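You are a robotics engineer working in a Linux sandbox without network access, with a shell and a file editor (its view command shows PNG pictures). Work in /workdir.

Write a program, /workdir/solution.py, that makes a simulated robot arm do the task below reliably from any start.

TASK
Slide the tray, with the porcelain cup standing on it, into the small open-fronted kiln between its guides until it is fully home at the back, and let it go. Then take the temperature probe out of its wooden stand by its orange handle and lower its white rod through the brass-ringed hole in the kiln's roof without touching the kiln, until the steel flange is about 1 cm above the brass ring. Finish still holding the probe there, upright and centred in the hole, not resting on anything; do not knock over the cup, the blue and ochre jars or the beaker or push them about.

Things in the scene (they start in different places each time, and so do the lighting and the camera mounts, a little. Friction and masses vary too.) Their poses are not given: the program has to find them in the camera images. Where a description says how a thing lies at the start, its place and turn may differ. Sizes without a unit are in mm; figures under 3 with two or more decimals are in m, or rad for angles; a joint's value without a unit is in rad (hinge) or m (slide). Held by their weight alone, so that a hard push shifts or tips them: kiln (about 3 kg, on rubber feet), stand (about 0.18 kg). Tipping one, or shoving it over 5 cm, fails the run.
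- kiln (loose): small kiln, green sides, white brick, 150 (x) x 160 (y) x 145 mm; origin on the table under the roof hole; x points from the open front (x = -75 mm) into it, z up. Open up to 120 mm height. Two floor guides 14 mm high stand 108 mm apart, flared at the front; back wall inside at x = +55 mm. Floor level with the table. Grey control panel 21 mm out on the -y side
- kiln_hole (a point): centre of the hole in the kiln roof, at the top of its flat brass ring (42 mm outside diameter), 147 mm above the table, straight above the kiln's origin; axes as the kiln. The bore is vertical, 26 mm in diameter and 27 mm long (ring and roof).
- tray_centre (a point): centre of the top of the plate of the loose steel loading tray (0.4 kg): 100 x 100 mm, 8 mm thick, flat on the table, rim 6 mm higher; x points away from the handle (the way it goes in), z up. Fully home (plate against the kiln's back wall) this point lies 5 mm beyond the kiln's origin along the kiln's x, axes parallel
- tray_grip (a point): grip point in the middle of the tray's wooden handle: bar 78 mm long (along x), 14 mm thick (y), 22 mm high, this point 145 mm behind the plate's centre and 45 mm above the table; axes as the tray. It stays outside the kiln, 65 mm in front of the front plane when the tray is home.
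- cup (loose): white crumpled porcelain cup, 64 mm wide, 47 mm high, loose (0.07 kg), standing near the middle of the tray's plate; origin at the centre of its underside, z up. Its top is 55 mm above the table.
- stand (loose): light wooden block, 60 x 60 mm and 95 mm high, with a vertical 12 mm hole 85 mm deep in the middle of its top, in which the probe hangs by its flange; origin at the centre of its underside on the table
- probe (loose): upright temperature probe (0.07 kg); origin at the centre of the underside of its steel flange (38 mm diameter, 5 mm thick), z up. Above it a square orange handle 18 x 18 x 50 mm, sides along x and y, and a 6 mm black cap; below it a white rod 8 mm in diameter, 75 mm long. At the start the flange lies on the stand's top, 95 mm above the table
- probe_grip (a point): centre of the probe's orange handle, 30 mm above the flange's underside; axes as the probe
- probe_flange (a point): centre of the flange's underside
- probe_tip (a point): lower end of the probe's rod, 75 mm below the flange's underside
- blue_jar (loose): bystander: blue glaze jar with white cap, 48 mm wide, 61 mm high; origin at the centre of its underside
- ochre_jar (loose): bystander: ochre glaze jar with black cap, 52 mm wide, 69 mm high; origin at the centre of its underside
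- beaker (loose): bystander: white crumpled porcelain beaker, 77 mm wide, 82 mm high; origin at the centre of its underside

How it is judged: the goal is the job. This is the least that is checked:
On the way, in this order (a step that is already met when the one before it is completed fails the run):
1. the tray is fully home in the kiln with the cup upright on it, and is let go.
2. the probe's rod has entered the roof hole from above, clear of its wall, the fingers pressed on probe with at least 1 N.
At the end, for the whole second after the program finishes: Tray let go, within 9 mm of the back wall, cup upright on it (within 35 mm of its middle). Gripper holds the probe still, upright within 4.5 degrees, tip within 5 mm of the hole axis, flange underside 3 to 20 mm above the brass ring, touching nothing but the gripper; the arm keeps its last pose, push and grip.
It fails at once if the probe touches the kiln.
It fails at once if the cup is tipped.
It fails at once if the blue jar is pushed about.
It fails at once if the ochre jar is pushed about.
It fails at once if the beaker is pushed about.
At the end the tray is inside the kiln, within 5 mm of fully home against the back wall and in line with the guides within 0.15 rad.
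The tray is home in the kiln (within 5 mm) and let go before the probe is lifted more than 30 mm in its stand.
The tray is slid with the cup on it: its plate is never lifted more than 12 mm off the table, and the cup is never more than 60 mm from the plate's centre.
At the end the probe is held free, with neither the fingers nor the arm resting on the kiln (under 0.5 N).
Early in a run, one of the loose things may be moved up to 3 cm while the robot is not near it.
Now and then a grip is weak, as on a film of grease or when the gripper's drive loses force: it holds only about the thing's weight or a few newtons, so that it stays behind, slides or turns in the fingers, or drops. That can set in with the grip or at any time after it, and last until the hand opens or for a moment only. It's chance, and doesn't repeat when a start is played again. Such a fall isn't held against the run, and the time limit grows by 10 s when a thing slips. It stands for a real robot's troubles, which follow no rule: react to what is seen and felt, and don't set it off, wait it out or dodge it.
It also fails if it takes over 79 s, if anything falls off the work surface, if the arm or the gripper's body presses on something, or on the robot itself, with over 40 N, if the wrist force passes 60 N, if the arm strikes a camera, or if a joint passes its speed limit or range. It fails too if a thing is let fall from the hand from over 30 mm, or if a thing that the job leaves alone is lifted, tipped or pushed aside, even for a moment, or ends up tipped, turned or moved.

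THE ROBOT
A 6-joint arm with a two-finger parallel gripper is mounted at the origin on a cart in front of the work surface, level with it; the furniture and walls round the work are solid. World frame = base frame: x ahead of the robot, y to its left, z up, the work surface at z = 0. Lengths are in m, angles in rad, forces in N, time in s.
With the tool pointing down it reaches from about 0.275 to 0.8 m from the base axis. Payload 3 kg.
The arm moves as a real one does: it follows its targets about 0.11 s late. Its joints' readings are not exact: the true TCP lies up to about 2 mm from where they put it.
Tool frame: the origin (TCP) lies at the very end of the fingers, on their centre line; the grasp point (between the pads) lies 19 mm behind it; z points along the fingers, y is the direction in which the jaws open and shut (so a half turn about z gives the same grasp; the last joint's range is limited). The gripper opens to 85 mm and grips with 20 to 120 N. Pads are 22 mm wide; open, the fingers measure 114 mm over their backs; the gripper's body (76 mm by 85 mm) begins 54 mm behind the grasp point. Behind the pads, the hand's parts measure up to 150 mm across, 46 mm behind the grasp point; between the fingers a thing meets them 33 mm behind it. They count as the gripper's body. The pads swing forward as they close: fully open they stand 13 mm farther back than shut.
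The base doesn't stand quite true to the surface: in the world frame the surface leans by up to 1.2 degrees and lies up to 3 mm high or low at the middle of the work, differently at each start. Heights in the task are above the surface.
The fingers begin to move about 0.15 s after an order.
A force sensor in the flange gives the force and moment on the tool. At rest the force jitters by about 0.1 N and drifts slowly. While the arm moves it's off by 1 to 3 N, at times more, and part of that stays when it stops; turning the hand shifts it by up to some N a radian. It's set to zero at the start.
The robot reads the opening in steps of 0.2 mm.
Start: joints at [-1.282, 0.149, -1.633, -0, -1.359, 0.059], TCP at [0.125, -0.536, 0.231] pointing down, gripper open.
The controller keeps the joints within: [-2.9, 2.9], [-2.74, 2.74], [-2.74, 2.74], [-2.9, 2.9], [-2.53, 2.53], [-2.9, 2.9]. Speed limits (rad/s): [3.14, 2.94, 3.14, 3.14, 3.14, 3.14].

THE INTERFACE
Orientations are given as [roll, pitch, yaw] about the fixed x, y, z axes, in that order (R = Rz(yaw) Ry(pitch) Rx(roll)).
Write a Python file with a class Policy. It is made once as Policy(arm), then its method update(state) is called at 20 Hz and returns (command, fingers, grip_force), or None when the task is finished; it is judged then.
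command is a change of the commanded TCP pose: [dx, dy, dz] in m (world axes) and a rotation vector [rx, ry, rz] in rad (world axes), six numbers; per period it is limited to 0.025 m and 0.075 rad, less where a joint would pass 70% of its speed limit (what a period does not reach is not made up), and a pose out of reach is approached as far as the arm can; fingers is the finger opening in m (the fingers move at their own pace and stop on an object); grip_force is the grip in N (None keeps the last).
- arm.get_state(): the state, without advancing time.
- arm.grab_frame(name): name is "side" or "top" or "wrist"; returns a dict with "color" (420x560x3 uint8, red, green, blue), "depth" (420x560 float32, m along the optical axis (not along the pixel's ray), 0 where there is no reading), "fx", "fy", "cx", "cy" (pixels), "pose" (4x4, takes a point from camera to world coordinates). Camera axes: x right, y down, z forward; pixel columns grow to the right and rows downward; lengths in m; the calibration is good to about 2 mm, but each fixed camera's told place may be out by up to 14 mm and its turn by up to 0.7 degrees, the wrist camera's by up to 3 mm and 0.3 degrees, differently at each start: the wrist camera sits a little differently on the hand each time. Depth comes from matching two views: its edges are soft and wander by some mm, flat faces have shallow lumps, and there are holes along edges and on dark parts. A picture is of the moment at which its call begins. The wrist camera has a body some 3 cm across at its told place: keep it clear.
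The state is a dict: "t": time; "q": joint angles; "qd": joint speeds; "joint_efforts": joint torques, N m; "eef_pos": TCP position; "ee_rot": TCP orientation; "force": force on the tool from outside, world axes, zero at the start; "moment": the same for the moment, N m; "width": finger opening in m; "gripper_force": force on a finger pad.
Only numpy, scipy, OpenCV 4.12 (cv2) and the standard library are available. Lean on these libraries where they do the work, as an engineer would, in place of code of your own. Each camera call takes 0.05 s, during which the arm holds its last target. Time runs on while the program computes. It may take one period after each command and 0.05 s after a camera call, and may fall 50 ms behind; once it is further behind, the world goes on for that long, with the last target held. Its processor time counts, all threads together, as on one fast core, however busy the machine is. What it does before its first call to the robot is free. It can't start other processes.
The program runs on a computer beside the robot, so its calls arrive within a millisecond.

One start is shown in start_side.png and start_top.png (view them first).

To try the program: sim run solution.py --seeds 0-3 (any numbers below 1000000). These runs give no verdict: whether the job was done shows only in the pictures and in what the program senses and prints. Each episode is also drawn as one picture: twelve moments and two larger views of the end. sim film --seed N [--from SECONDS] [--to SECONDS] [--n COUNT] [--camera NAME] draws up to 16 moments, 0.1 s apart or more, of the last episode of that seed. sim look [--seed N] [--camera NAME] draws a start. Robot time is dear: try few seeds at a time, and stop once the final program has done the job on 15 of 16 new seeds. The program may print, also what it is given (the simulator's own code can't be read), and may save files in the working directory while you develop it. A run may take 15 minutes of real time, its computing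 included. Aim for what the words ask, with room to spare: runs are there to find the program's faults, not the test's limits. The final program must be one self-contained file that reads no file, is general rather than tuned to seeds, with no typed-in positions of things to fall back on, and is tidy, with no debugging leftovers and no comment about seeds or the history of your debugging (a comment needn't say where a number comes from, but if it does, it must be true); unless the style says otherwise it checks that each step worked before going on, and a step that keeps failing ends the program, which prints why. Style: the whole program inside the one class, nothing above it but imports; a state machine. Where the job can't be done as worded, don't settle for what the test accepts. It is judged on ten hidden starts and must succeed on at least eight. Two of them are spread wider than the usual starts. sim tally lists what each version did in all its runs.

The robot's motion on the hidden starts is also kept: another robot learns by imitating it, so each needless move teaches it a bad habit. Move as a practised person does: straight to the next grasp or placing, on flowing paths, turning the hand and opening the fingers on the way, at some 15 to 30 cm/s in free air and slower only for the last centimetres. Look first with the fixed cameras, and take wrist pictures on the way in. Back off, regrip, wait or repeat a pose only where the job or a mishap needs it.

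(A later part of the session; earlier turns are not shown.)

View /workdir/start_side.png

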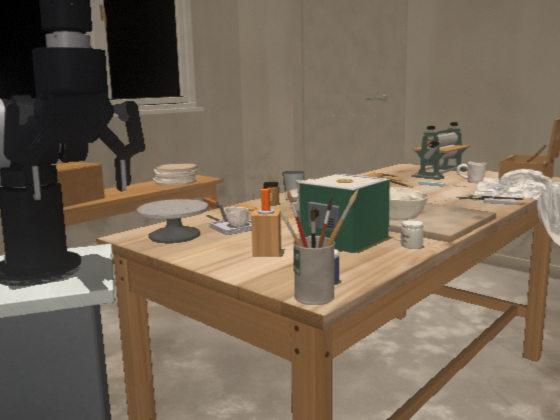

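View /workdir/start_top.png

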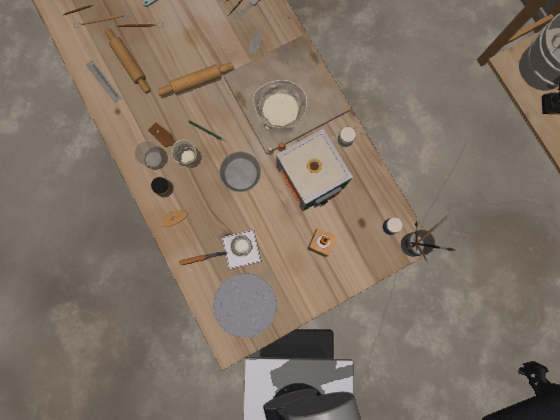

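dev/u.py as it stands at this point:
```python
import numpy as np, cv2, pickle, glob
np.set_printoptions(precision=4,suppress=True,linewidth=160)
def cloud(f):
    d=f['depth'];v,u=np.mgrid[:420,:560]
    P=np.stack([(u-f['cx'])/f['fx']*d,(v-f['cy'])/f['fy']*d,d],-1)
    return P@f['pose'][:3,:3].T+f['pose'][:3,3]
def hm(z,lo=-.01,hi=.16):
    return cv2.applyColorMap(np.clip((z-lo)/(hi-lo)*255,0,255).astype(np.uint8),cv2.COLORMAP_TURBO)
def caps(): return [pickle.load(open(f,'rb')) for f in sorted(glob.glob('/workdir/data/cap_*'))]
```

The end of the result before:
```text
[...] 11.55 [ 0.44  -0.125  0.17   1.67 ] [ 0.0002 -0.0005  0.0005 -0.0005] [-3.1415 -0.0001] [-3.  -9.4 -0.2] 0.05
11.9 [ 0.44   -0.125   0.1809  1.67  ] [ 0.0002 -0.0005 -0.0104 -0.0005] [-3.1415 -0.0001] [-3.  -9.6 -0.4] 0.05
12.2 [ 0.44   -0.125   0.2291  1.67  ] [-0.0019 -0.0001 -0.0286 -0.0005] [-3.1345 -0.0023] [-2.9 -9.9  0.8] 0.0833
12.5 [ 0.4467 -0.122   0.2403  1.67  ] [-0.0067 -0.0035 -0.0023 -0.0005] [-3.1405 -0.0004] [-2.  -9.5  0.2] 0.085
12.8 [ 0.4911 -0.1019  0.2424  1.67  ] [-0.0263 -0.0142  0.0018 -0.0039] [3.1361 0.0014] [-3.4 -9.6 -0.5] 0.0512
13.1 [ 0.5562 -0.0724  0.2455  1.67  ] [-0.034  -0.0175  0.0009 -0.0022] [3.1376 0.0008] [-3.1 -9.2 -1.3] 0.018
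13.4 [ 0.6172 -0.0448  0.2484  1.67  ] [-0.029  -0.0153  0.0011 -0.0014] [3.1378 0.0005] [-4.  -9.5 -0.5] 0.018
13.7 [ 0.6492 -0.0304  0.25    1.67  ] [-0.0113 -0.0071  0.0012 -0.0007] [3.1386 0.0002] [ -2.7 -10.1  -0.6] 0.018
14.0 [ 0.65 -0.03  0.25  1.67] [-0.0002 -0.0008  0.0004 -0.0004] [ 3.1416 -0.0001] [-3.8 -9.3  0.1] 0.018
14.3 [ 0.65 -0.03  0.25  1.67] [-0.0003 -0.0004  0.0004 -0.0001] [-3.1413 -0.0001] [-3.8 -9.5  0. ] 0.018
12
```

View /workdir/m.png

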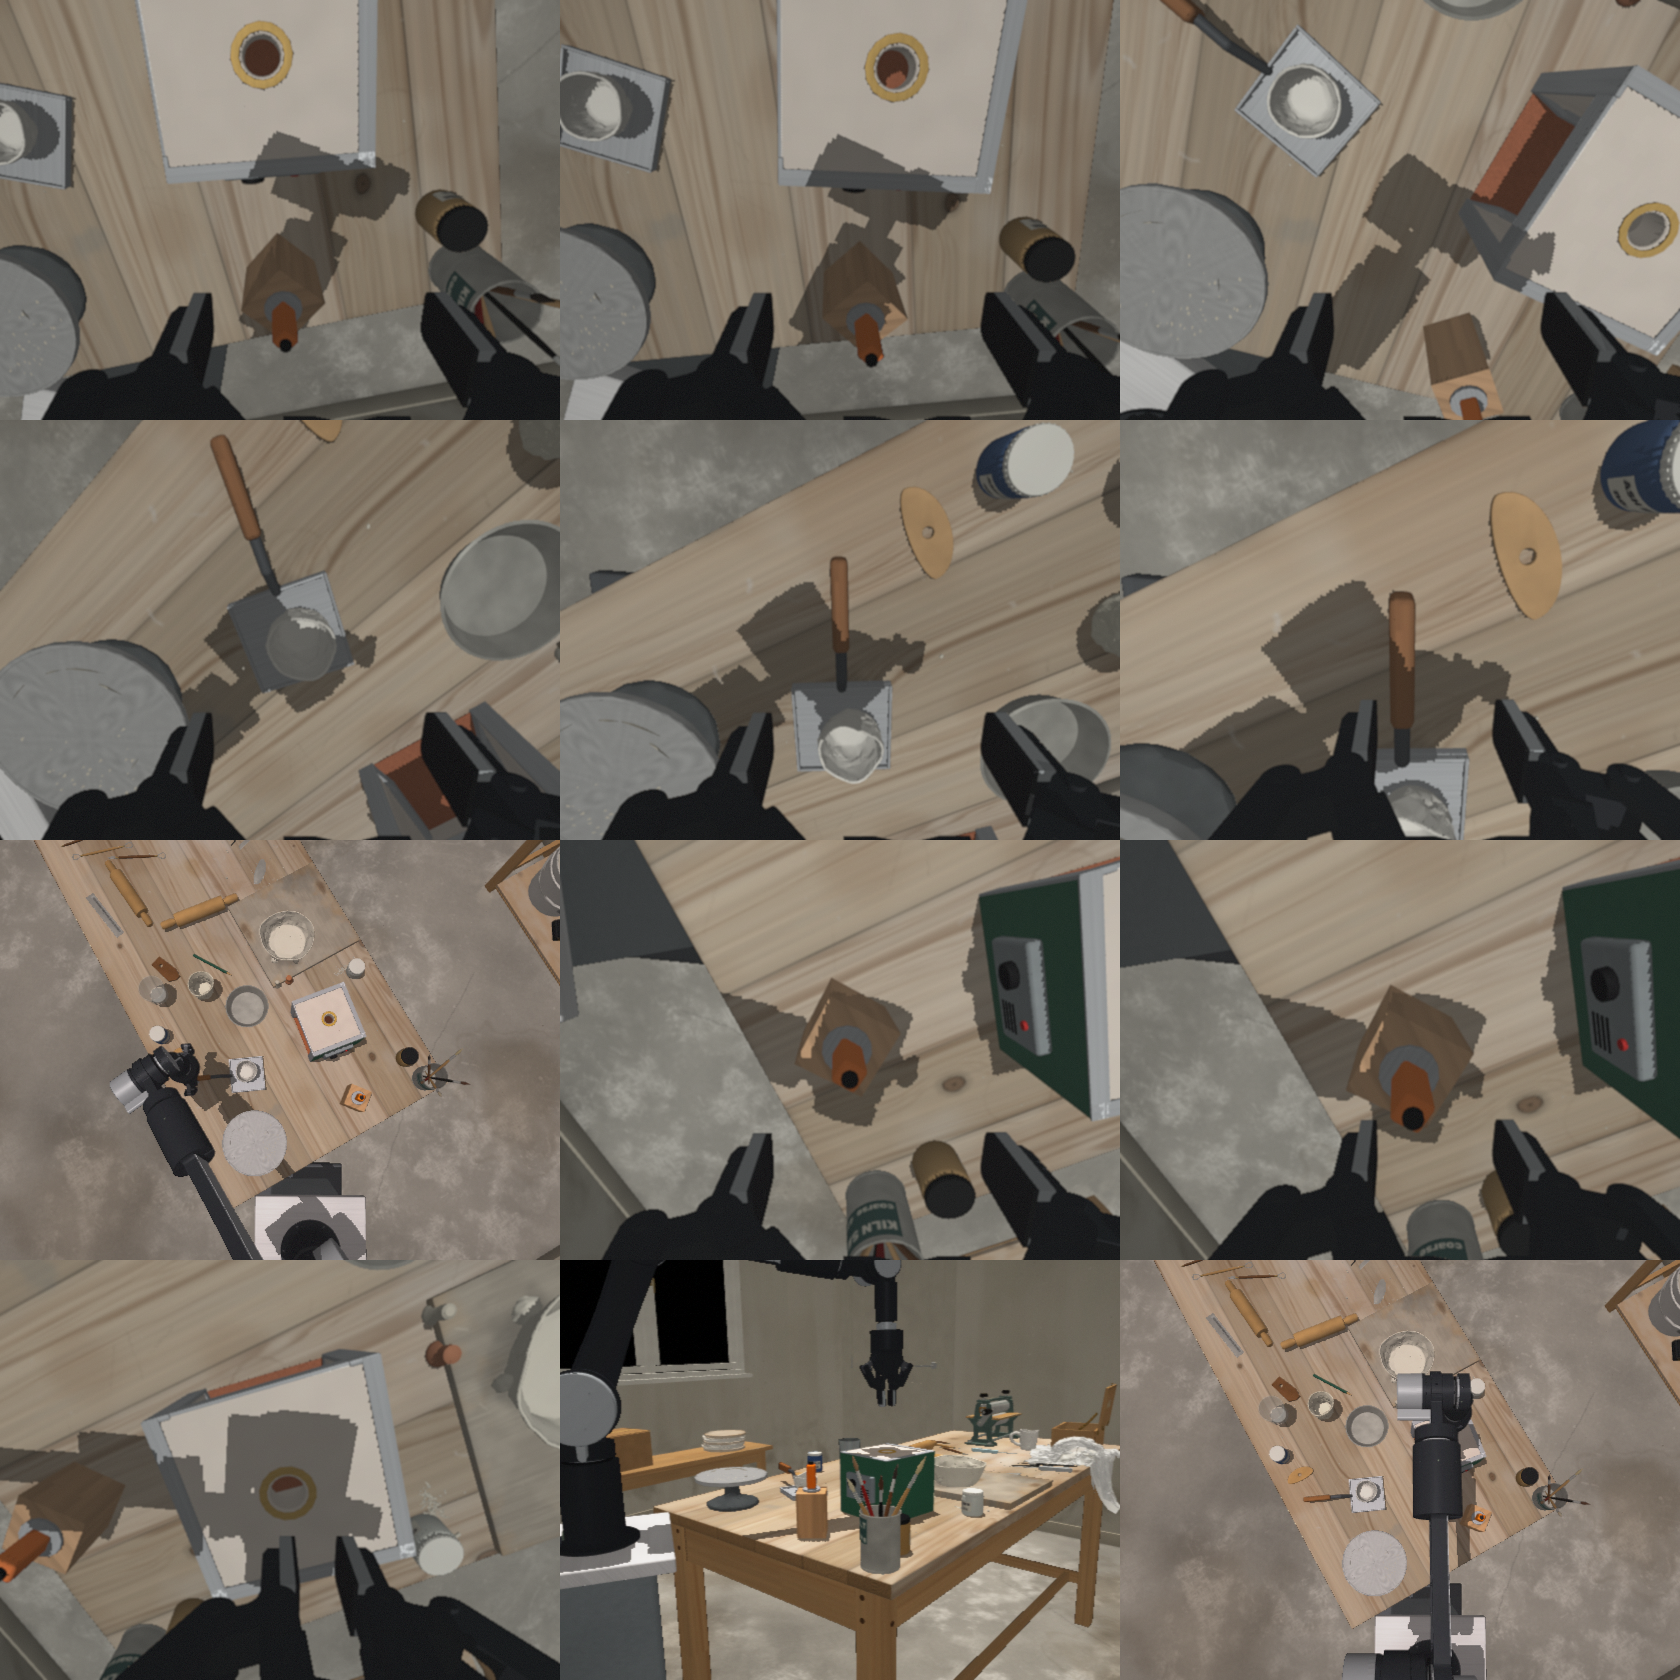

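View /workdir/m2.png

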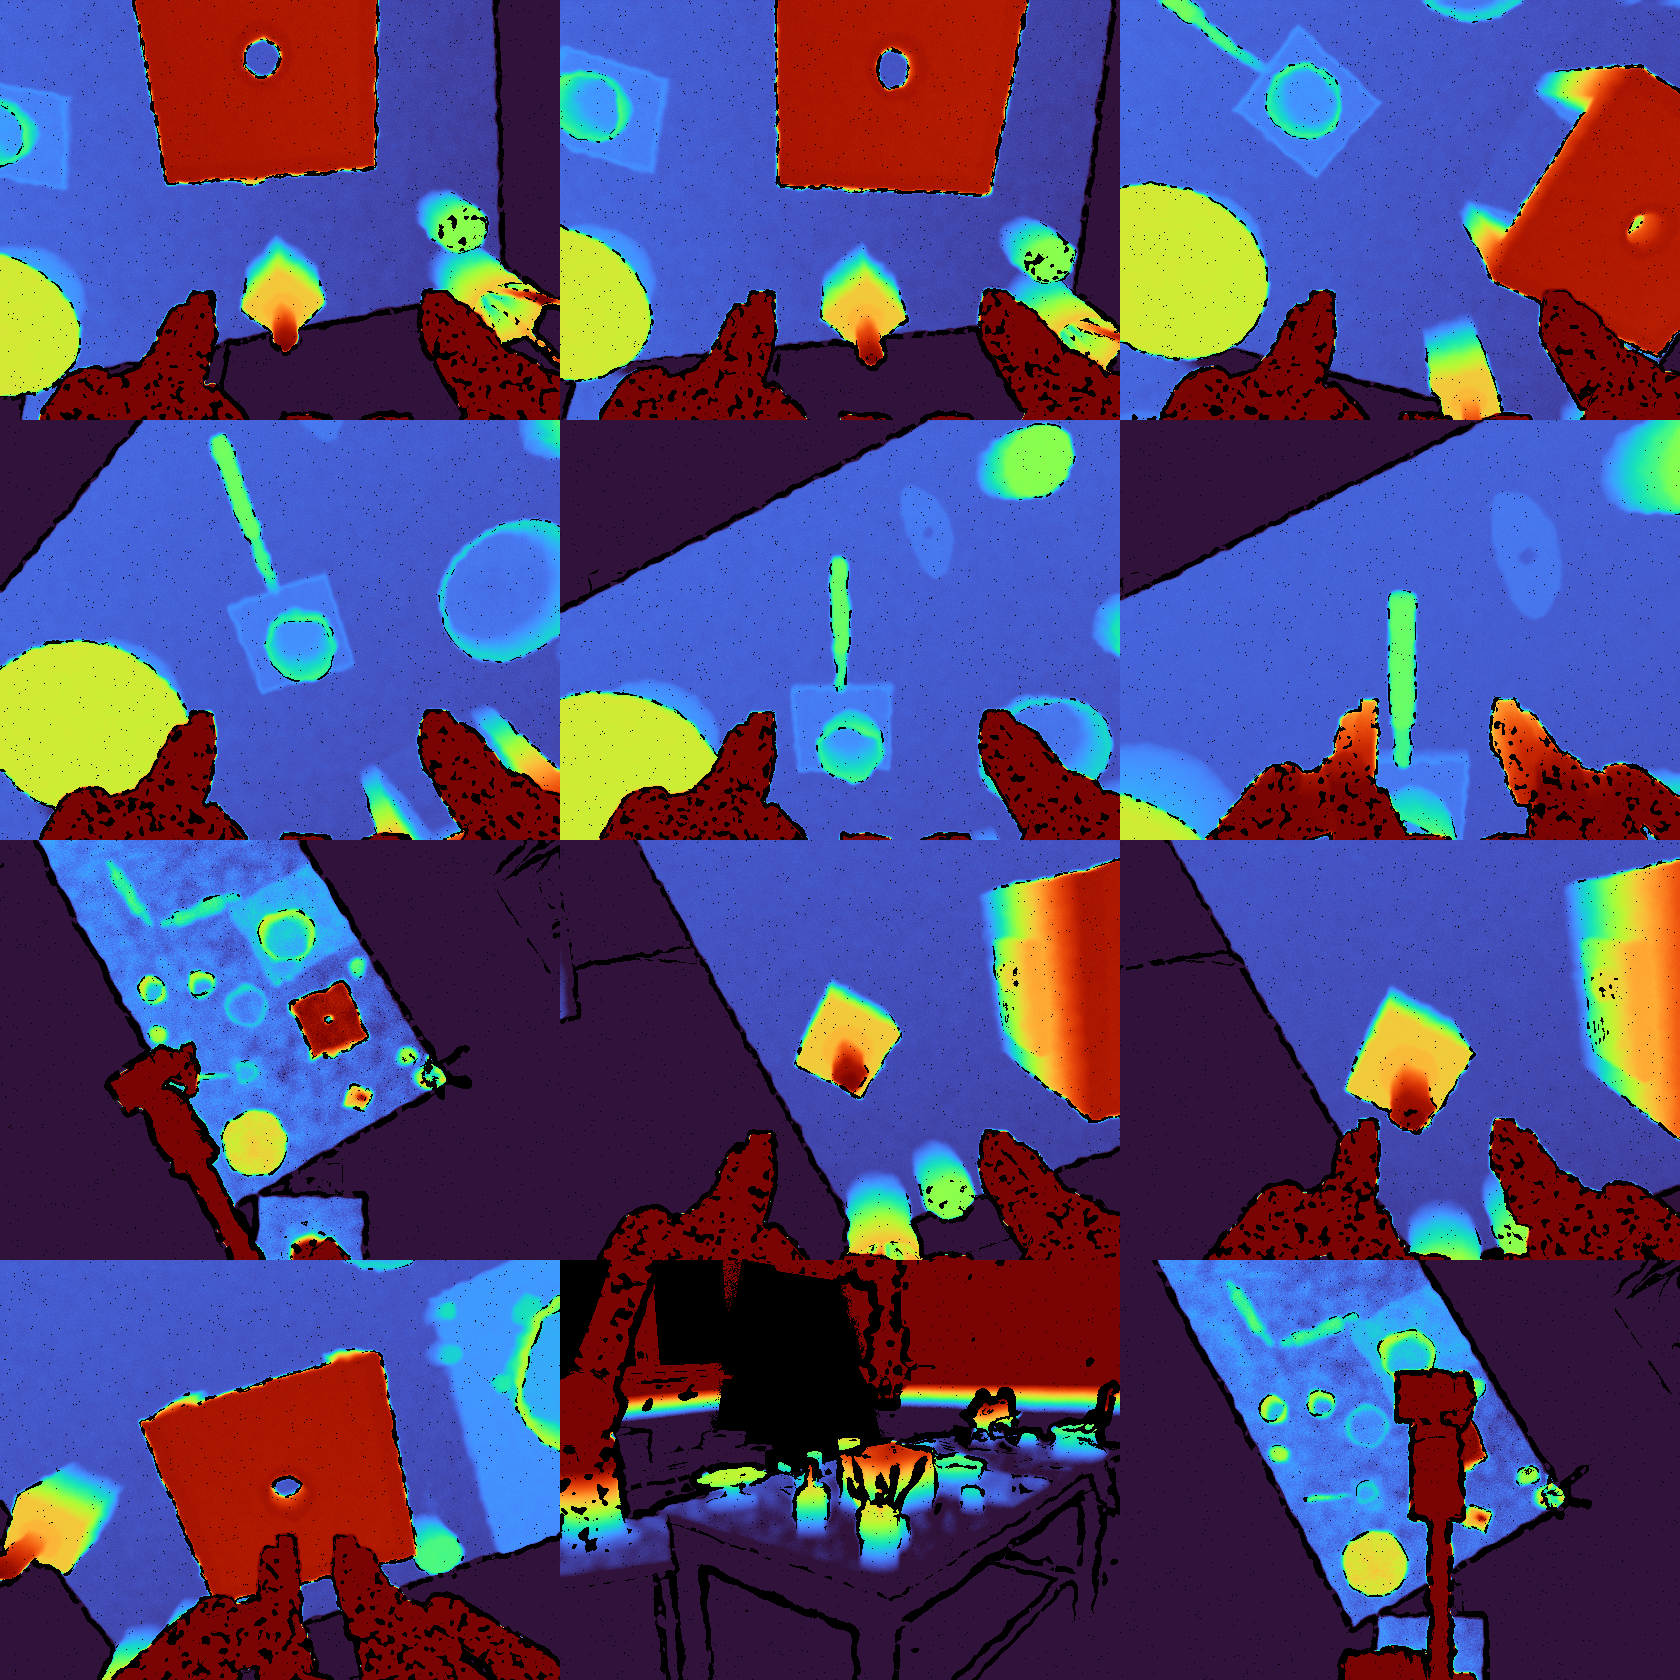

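```bash
cd /workdir/dev; cat > z.py <<'E'
from u import *
fr,log=pickle.load(open('../data/fly.pkl','rb'))
def crop(i,x,y,w=160,h=140): return cv2.resize(fr[i]['color'][y:y+h,x:x+w,::-1],(640,560),interpolation=cv2.INTER_CUBIC)
o=[crop(3,320,50,240,210),crop(3,90,10,200,175),crop(6,200,160,240,210),crop(9,210,140,180,158),crop(10,210,170),crop(4,340,240,200,175)]
cv2.imwrite('../m.png',np.vstack([np.hstack(o[:3]),np.hstack(o[3:])]))
for i in (1,2,3,4,5,6,8,9,10):
    f=fr[i];P=cloud(f);ok=(f['depth']>0)&(abs(P[...,2])<.02)
    Q=P[ok];A=np.c_[Q[:,:2]-[.5,0],np.ones(len(Q))];m=abs(Q[:,2]-np.median(Q[:,2]))<.01
    for t in (.005,.003,.002,.002):
        w=np.linalg.lstsq(A[m],Q[m,2],rcond=None)[0];m=abs(A@w-Q[:,2])<t
    from scipy.spatial.transform import Rotation as R
    Rt=R.from_euler('xyz',f['st']['ee_rot']).as_matrix()
    print(i,w,(A@w-Q[:,2])[m].std(),Rt.T@(f['pose'][:3,3]-f['st']['eef_pos']),R.from_matrix(Rt.T@f['pose'][:3,:3]).as_rotvec())
for i,x,y in [(9,290,240),(9,290,215),(9,260,210),(9,250,150),(10,288,207),(10,250,200),(10,200,130),(10,220,180),(6,282,200),(6,282,280),(6,282,330),(6,330,345),(6,220,100),(6,220,250),(3,150,110),(3,400,120),(1,262,25)]:
    print(i,x,y,fr[i]['color'][y,x],cv2.cvtColor(fr[i]['color'],cv2.COLOR_RGB2HSV)[y,x],cloud(fr[i])[y,x])
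E
python3 z.py
```

View /workdir/m.png

```text
1 [-0.0055  0.0176  0.0066] 0.0008262212227173519 [ 0.0835 -0.0161 -0.1436] [-0.2627 -0.2624  1.5546]
2 [-0.0059  0.017   0.0063] 0.0008221781134010247 [ 0.0835 -0.0161 -0.1436] [-0.2627 -0.2624  1.5546]
3 [-0.007   0.0144  0.0057] 0.0008231216455932802 [ 0.0834 -0.0161 -0.1436] [-0.2627 -0.2624  1.5546]
4 [-0.0078  0.0113  0.0055] 0.0007843041700942233 [ 0.0835 -0.0161 -0.1436] [-0.2627 -0.2624  1.5546]
5 [-0.0075  0.0097  0.0058] 0.0007539900071438628 [ 0.0835 -0.0161 -0.1436] [-0.2627 -0.2624  1.5546]
6 [-0.0073  0.0093  0.0054] 0.0006753728917562892 [ 0.0835 -0.0161 -0.1436] [-0.2627 -0.2624  1.5546]
8 [-0.0051  0.0112  0.0054] 0.0007856443367133547 [ 0.0835 -0.0161 -0.1436] [-0.2627 -0.2624  1.5546]
9 [-0.0054  0.0111  0.0051] 0.0007454215029830066 [ 0.0834 -0.0161 -0.1436] [-0.2627 -0.2624  1.5546]
10 [-0.0058  0.0111  0.0064] 0.0008185153884074092 [ 0.0835 -0.0161 -0.1436] [-0.2627 -0.2624  1.5546]
9 290 240 [98 58 35] [ 11 164  98] [ 0.4314 -0.121   0.1316]
9 290 215 [78 79 79] [90  3 79] [ 0.4319 -0.1162  0.1043]
9 260 210 [81 67 52] [16 91 81] [ 0.4135 -0.1171  0.0975]
9 250 150 [161 147 130] [ 16  49 161] [ 0.3995 -0.0964  0.0043]
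10 288 207 [85 74 52] [20 99 85] [ 0.6425 -0.027   0.1507]
10 250 200 [94 90 84] [18 27 94] [ 0.6157 -0.0247  0.1499]
10 200 130 [99 95 91] [15 21 99] [0.5541 0.0021 0.0146]
10 220 180 [182 173 163] [ 16  27 182] [ 0.5943 -0.0124  0.1506]
6 282 200 [128  93  65] [ 13 126 128] [0.4844 0.3524 0.0652]
6 282 280 [69 50 37] [ 12 118  69] [0.4894 0.3057 0.0633]
6 282 330 [44 45 46] [105  11  46] [0.4935 0.268  0.0566]
6 330 345 [153 156 156] [ 90   5 156] [0.5343 0.2287 0.0165]
6 220 100 [155 138 118] [ 16  61 155] [0.4428 0.3951 0.0087]
6 220 250 [89 83 73] [19 46 89] [0.4479 0.2949 0.0093]
3 150 110 [148 147 139] [ 27  16 148] [0.4789 0.1995 0.0538]
3 400 120 [138  88  67] [  9 131 138] [0.6458 0.0344 0.007 ]
1 262 25 [170 141  85] [ 20 128 170] [ 0.6581 -0.0407  0.1508]
```

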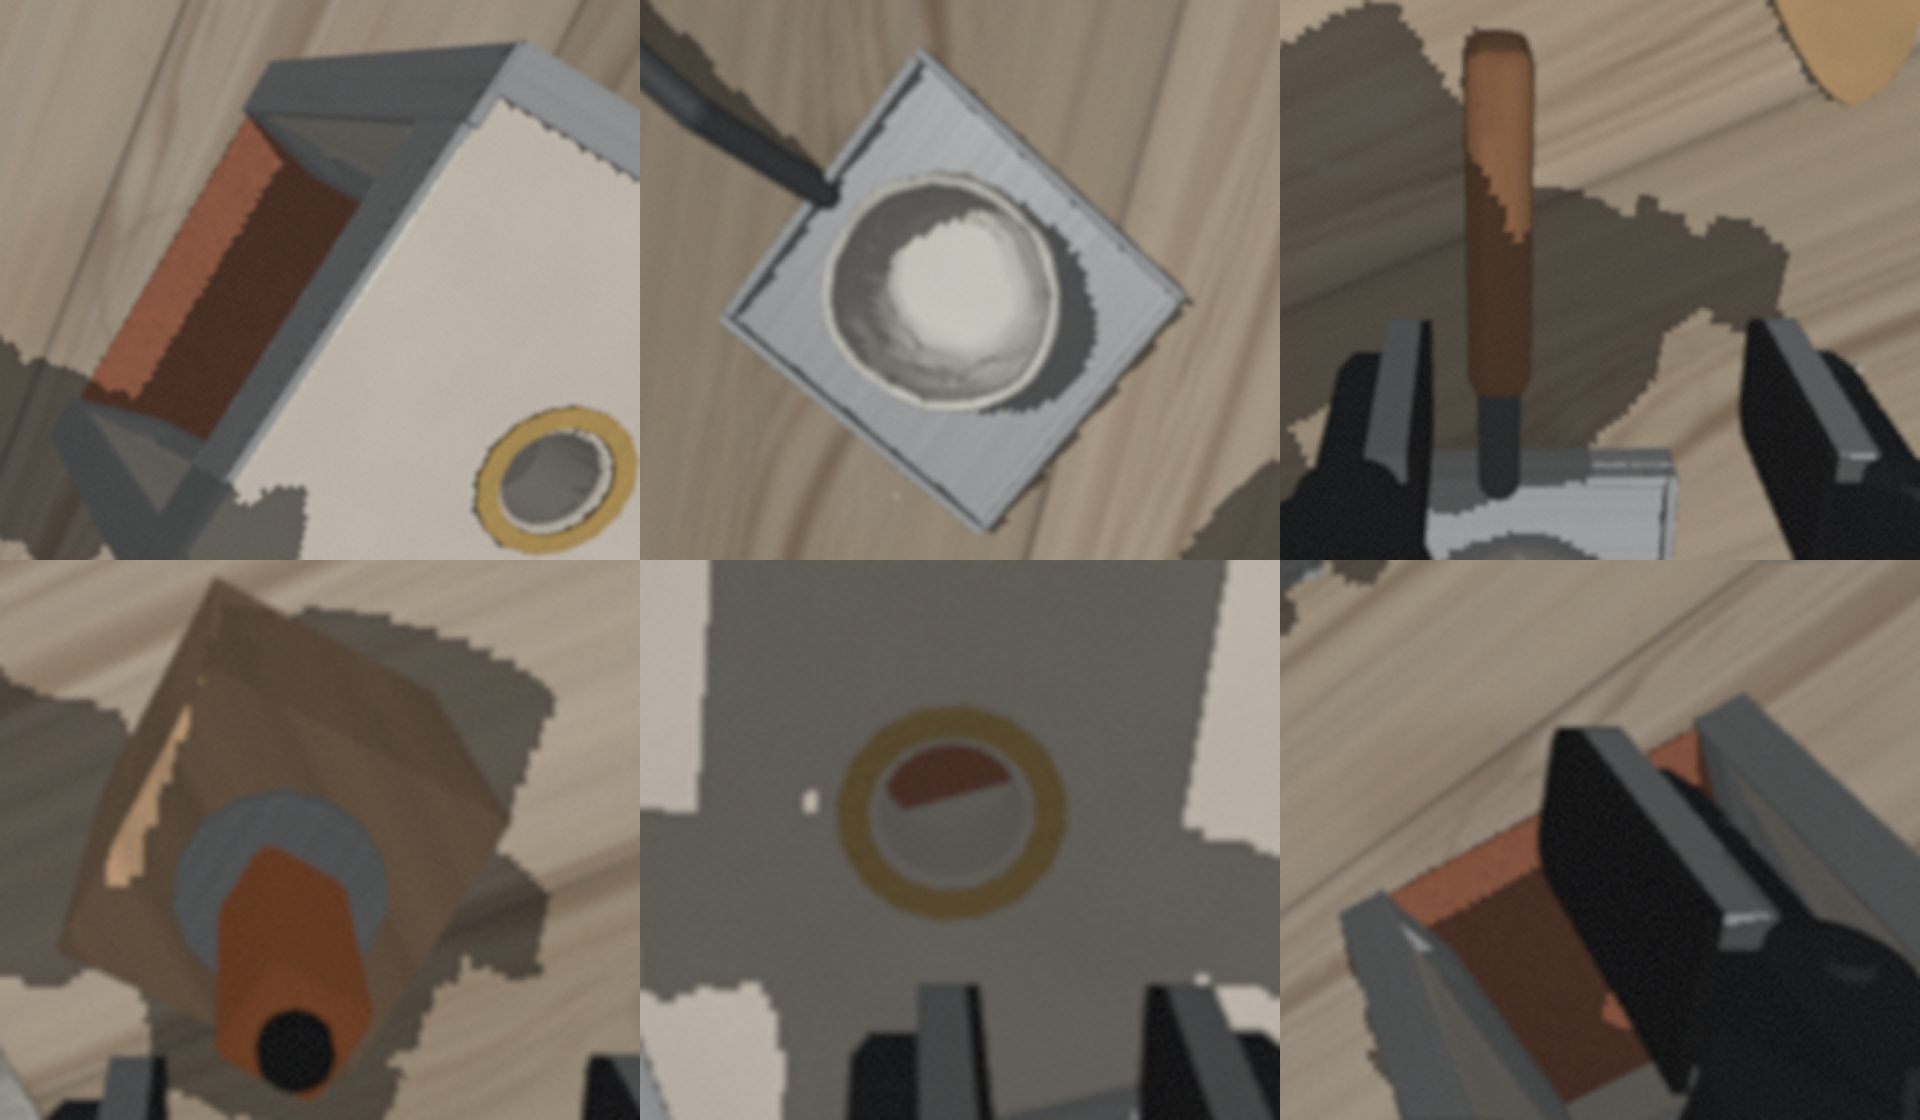

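```bash
cd /workdir/dev; cat > z.py <<'E'
from u import *
fr,log=pickle.load(open('../data/fly.pkl','rb'))
C=caps()
def warm(f):
    c=f['color'].astype('f')+4; return np.log(c[...,0]/c[...,2])
o=[]
for f in [c['top'] for c in C[:6]]+[C[7]['top'],C[10]['top']]:
    w=warm(f); P=cloud(f); w-=np.median(w[(abs(P[...,2])<.02)&(f['depth']>0)])
    o.append(cv2.resize(hm(w,-.5,.8)[100:300,150:430],(560,420)))
for i in (1,3,6,9):
    f=fr[i];w=warm(f); P=cloud(f); w-=np.median(w[(abs(P[...,2])<.02)&(f['depth']>0)]);o.append(hm(w,-.5,.8))
cv2.imwrite('../m.png',np.vstack([np.hstack(o[i:i+3]) for i in range(0,12,3)]))
o=[]
for c in C:
    im=np.clip(c['wrist']['color'][...,::-1]*2.,0,255).astype('uint8')
    o.append(cv2.resize(np.hstack([im[280:380,160:230],im[280:380,410:510]]),None,fx=3.5,fy=3.5))
cv2.imwrite('../m2.png',np.vstack([np.hstack(o[i:i+3]) for i in range(0,12,3)]))
E
python3 z.py
```

View /workdir/m.png

View /workdir/m2.png

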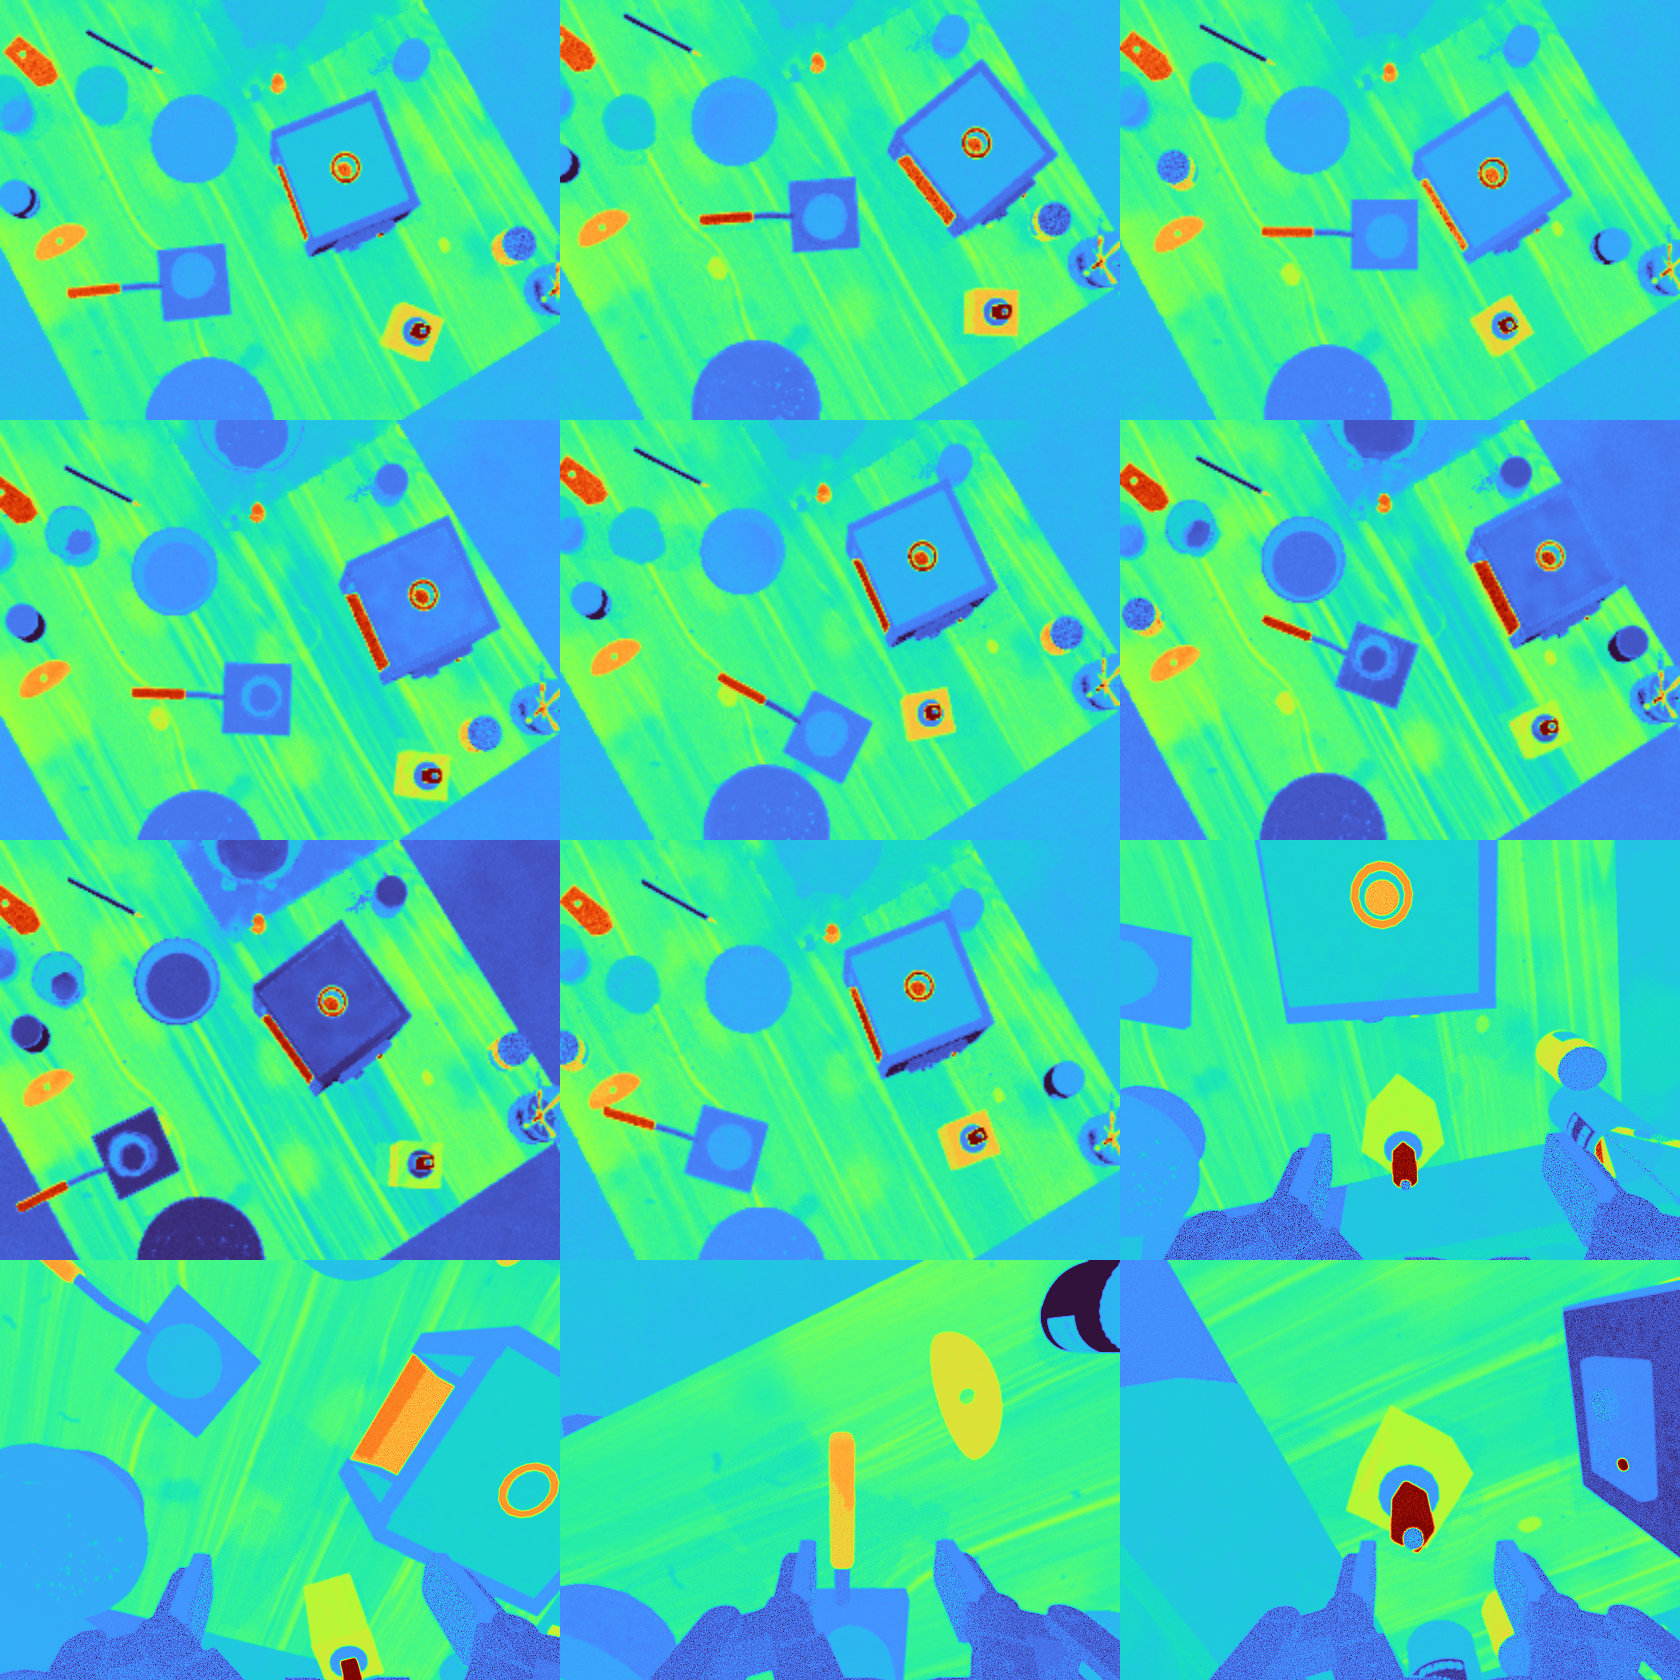

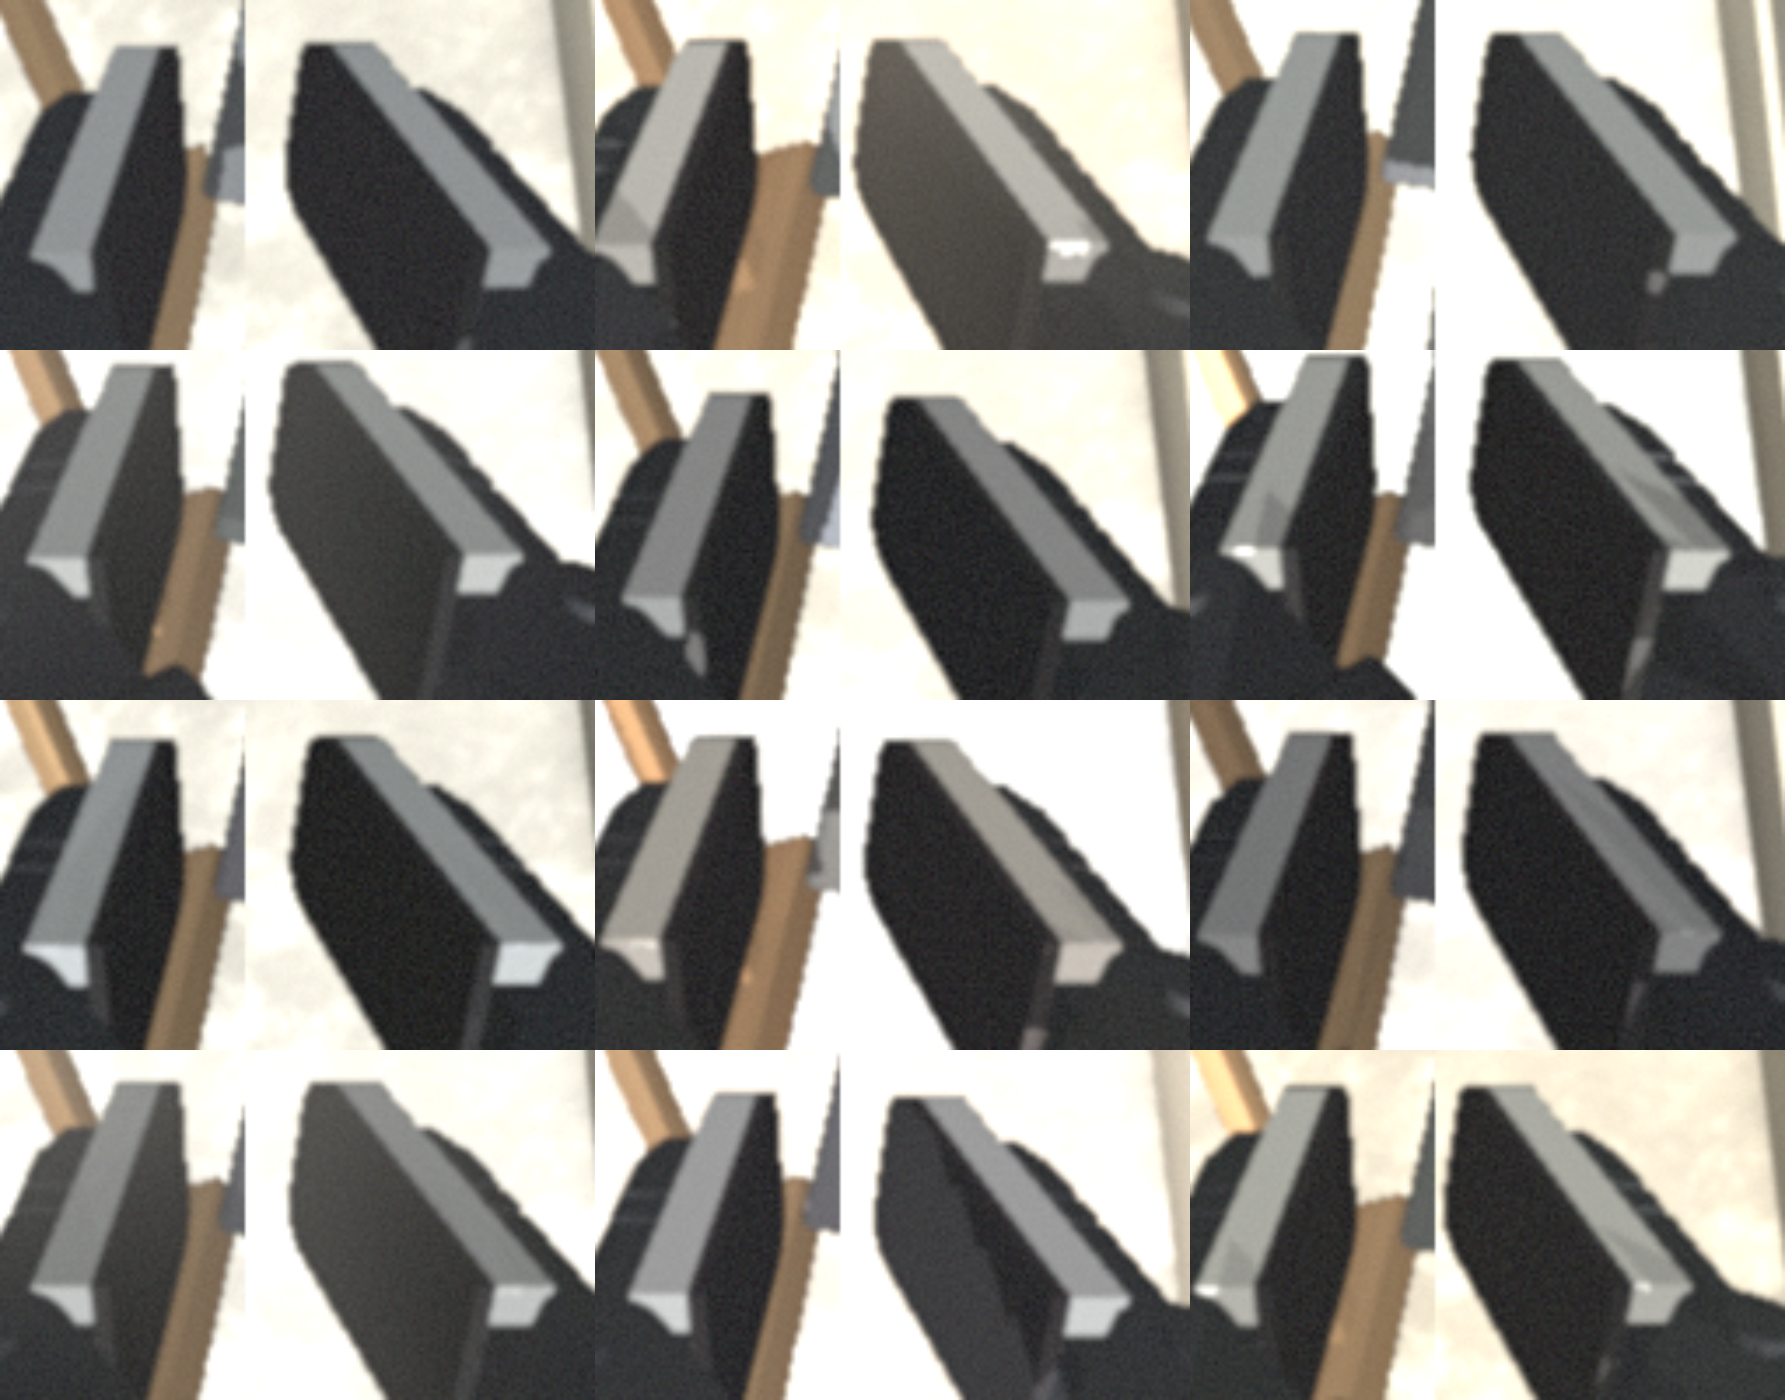

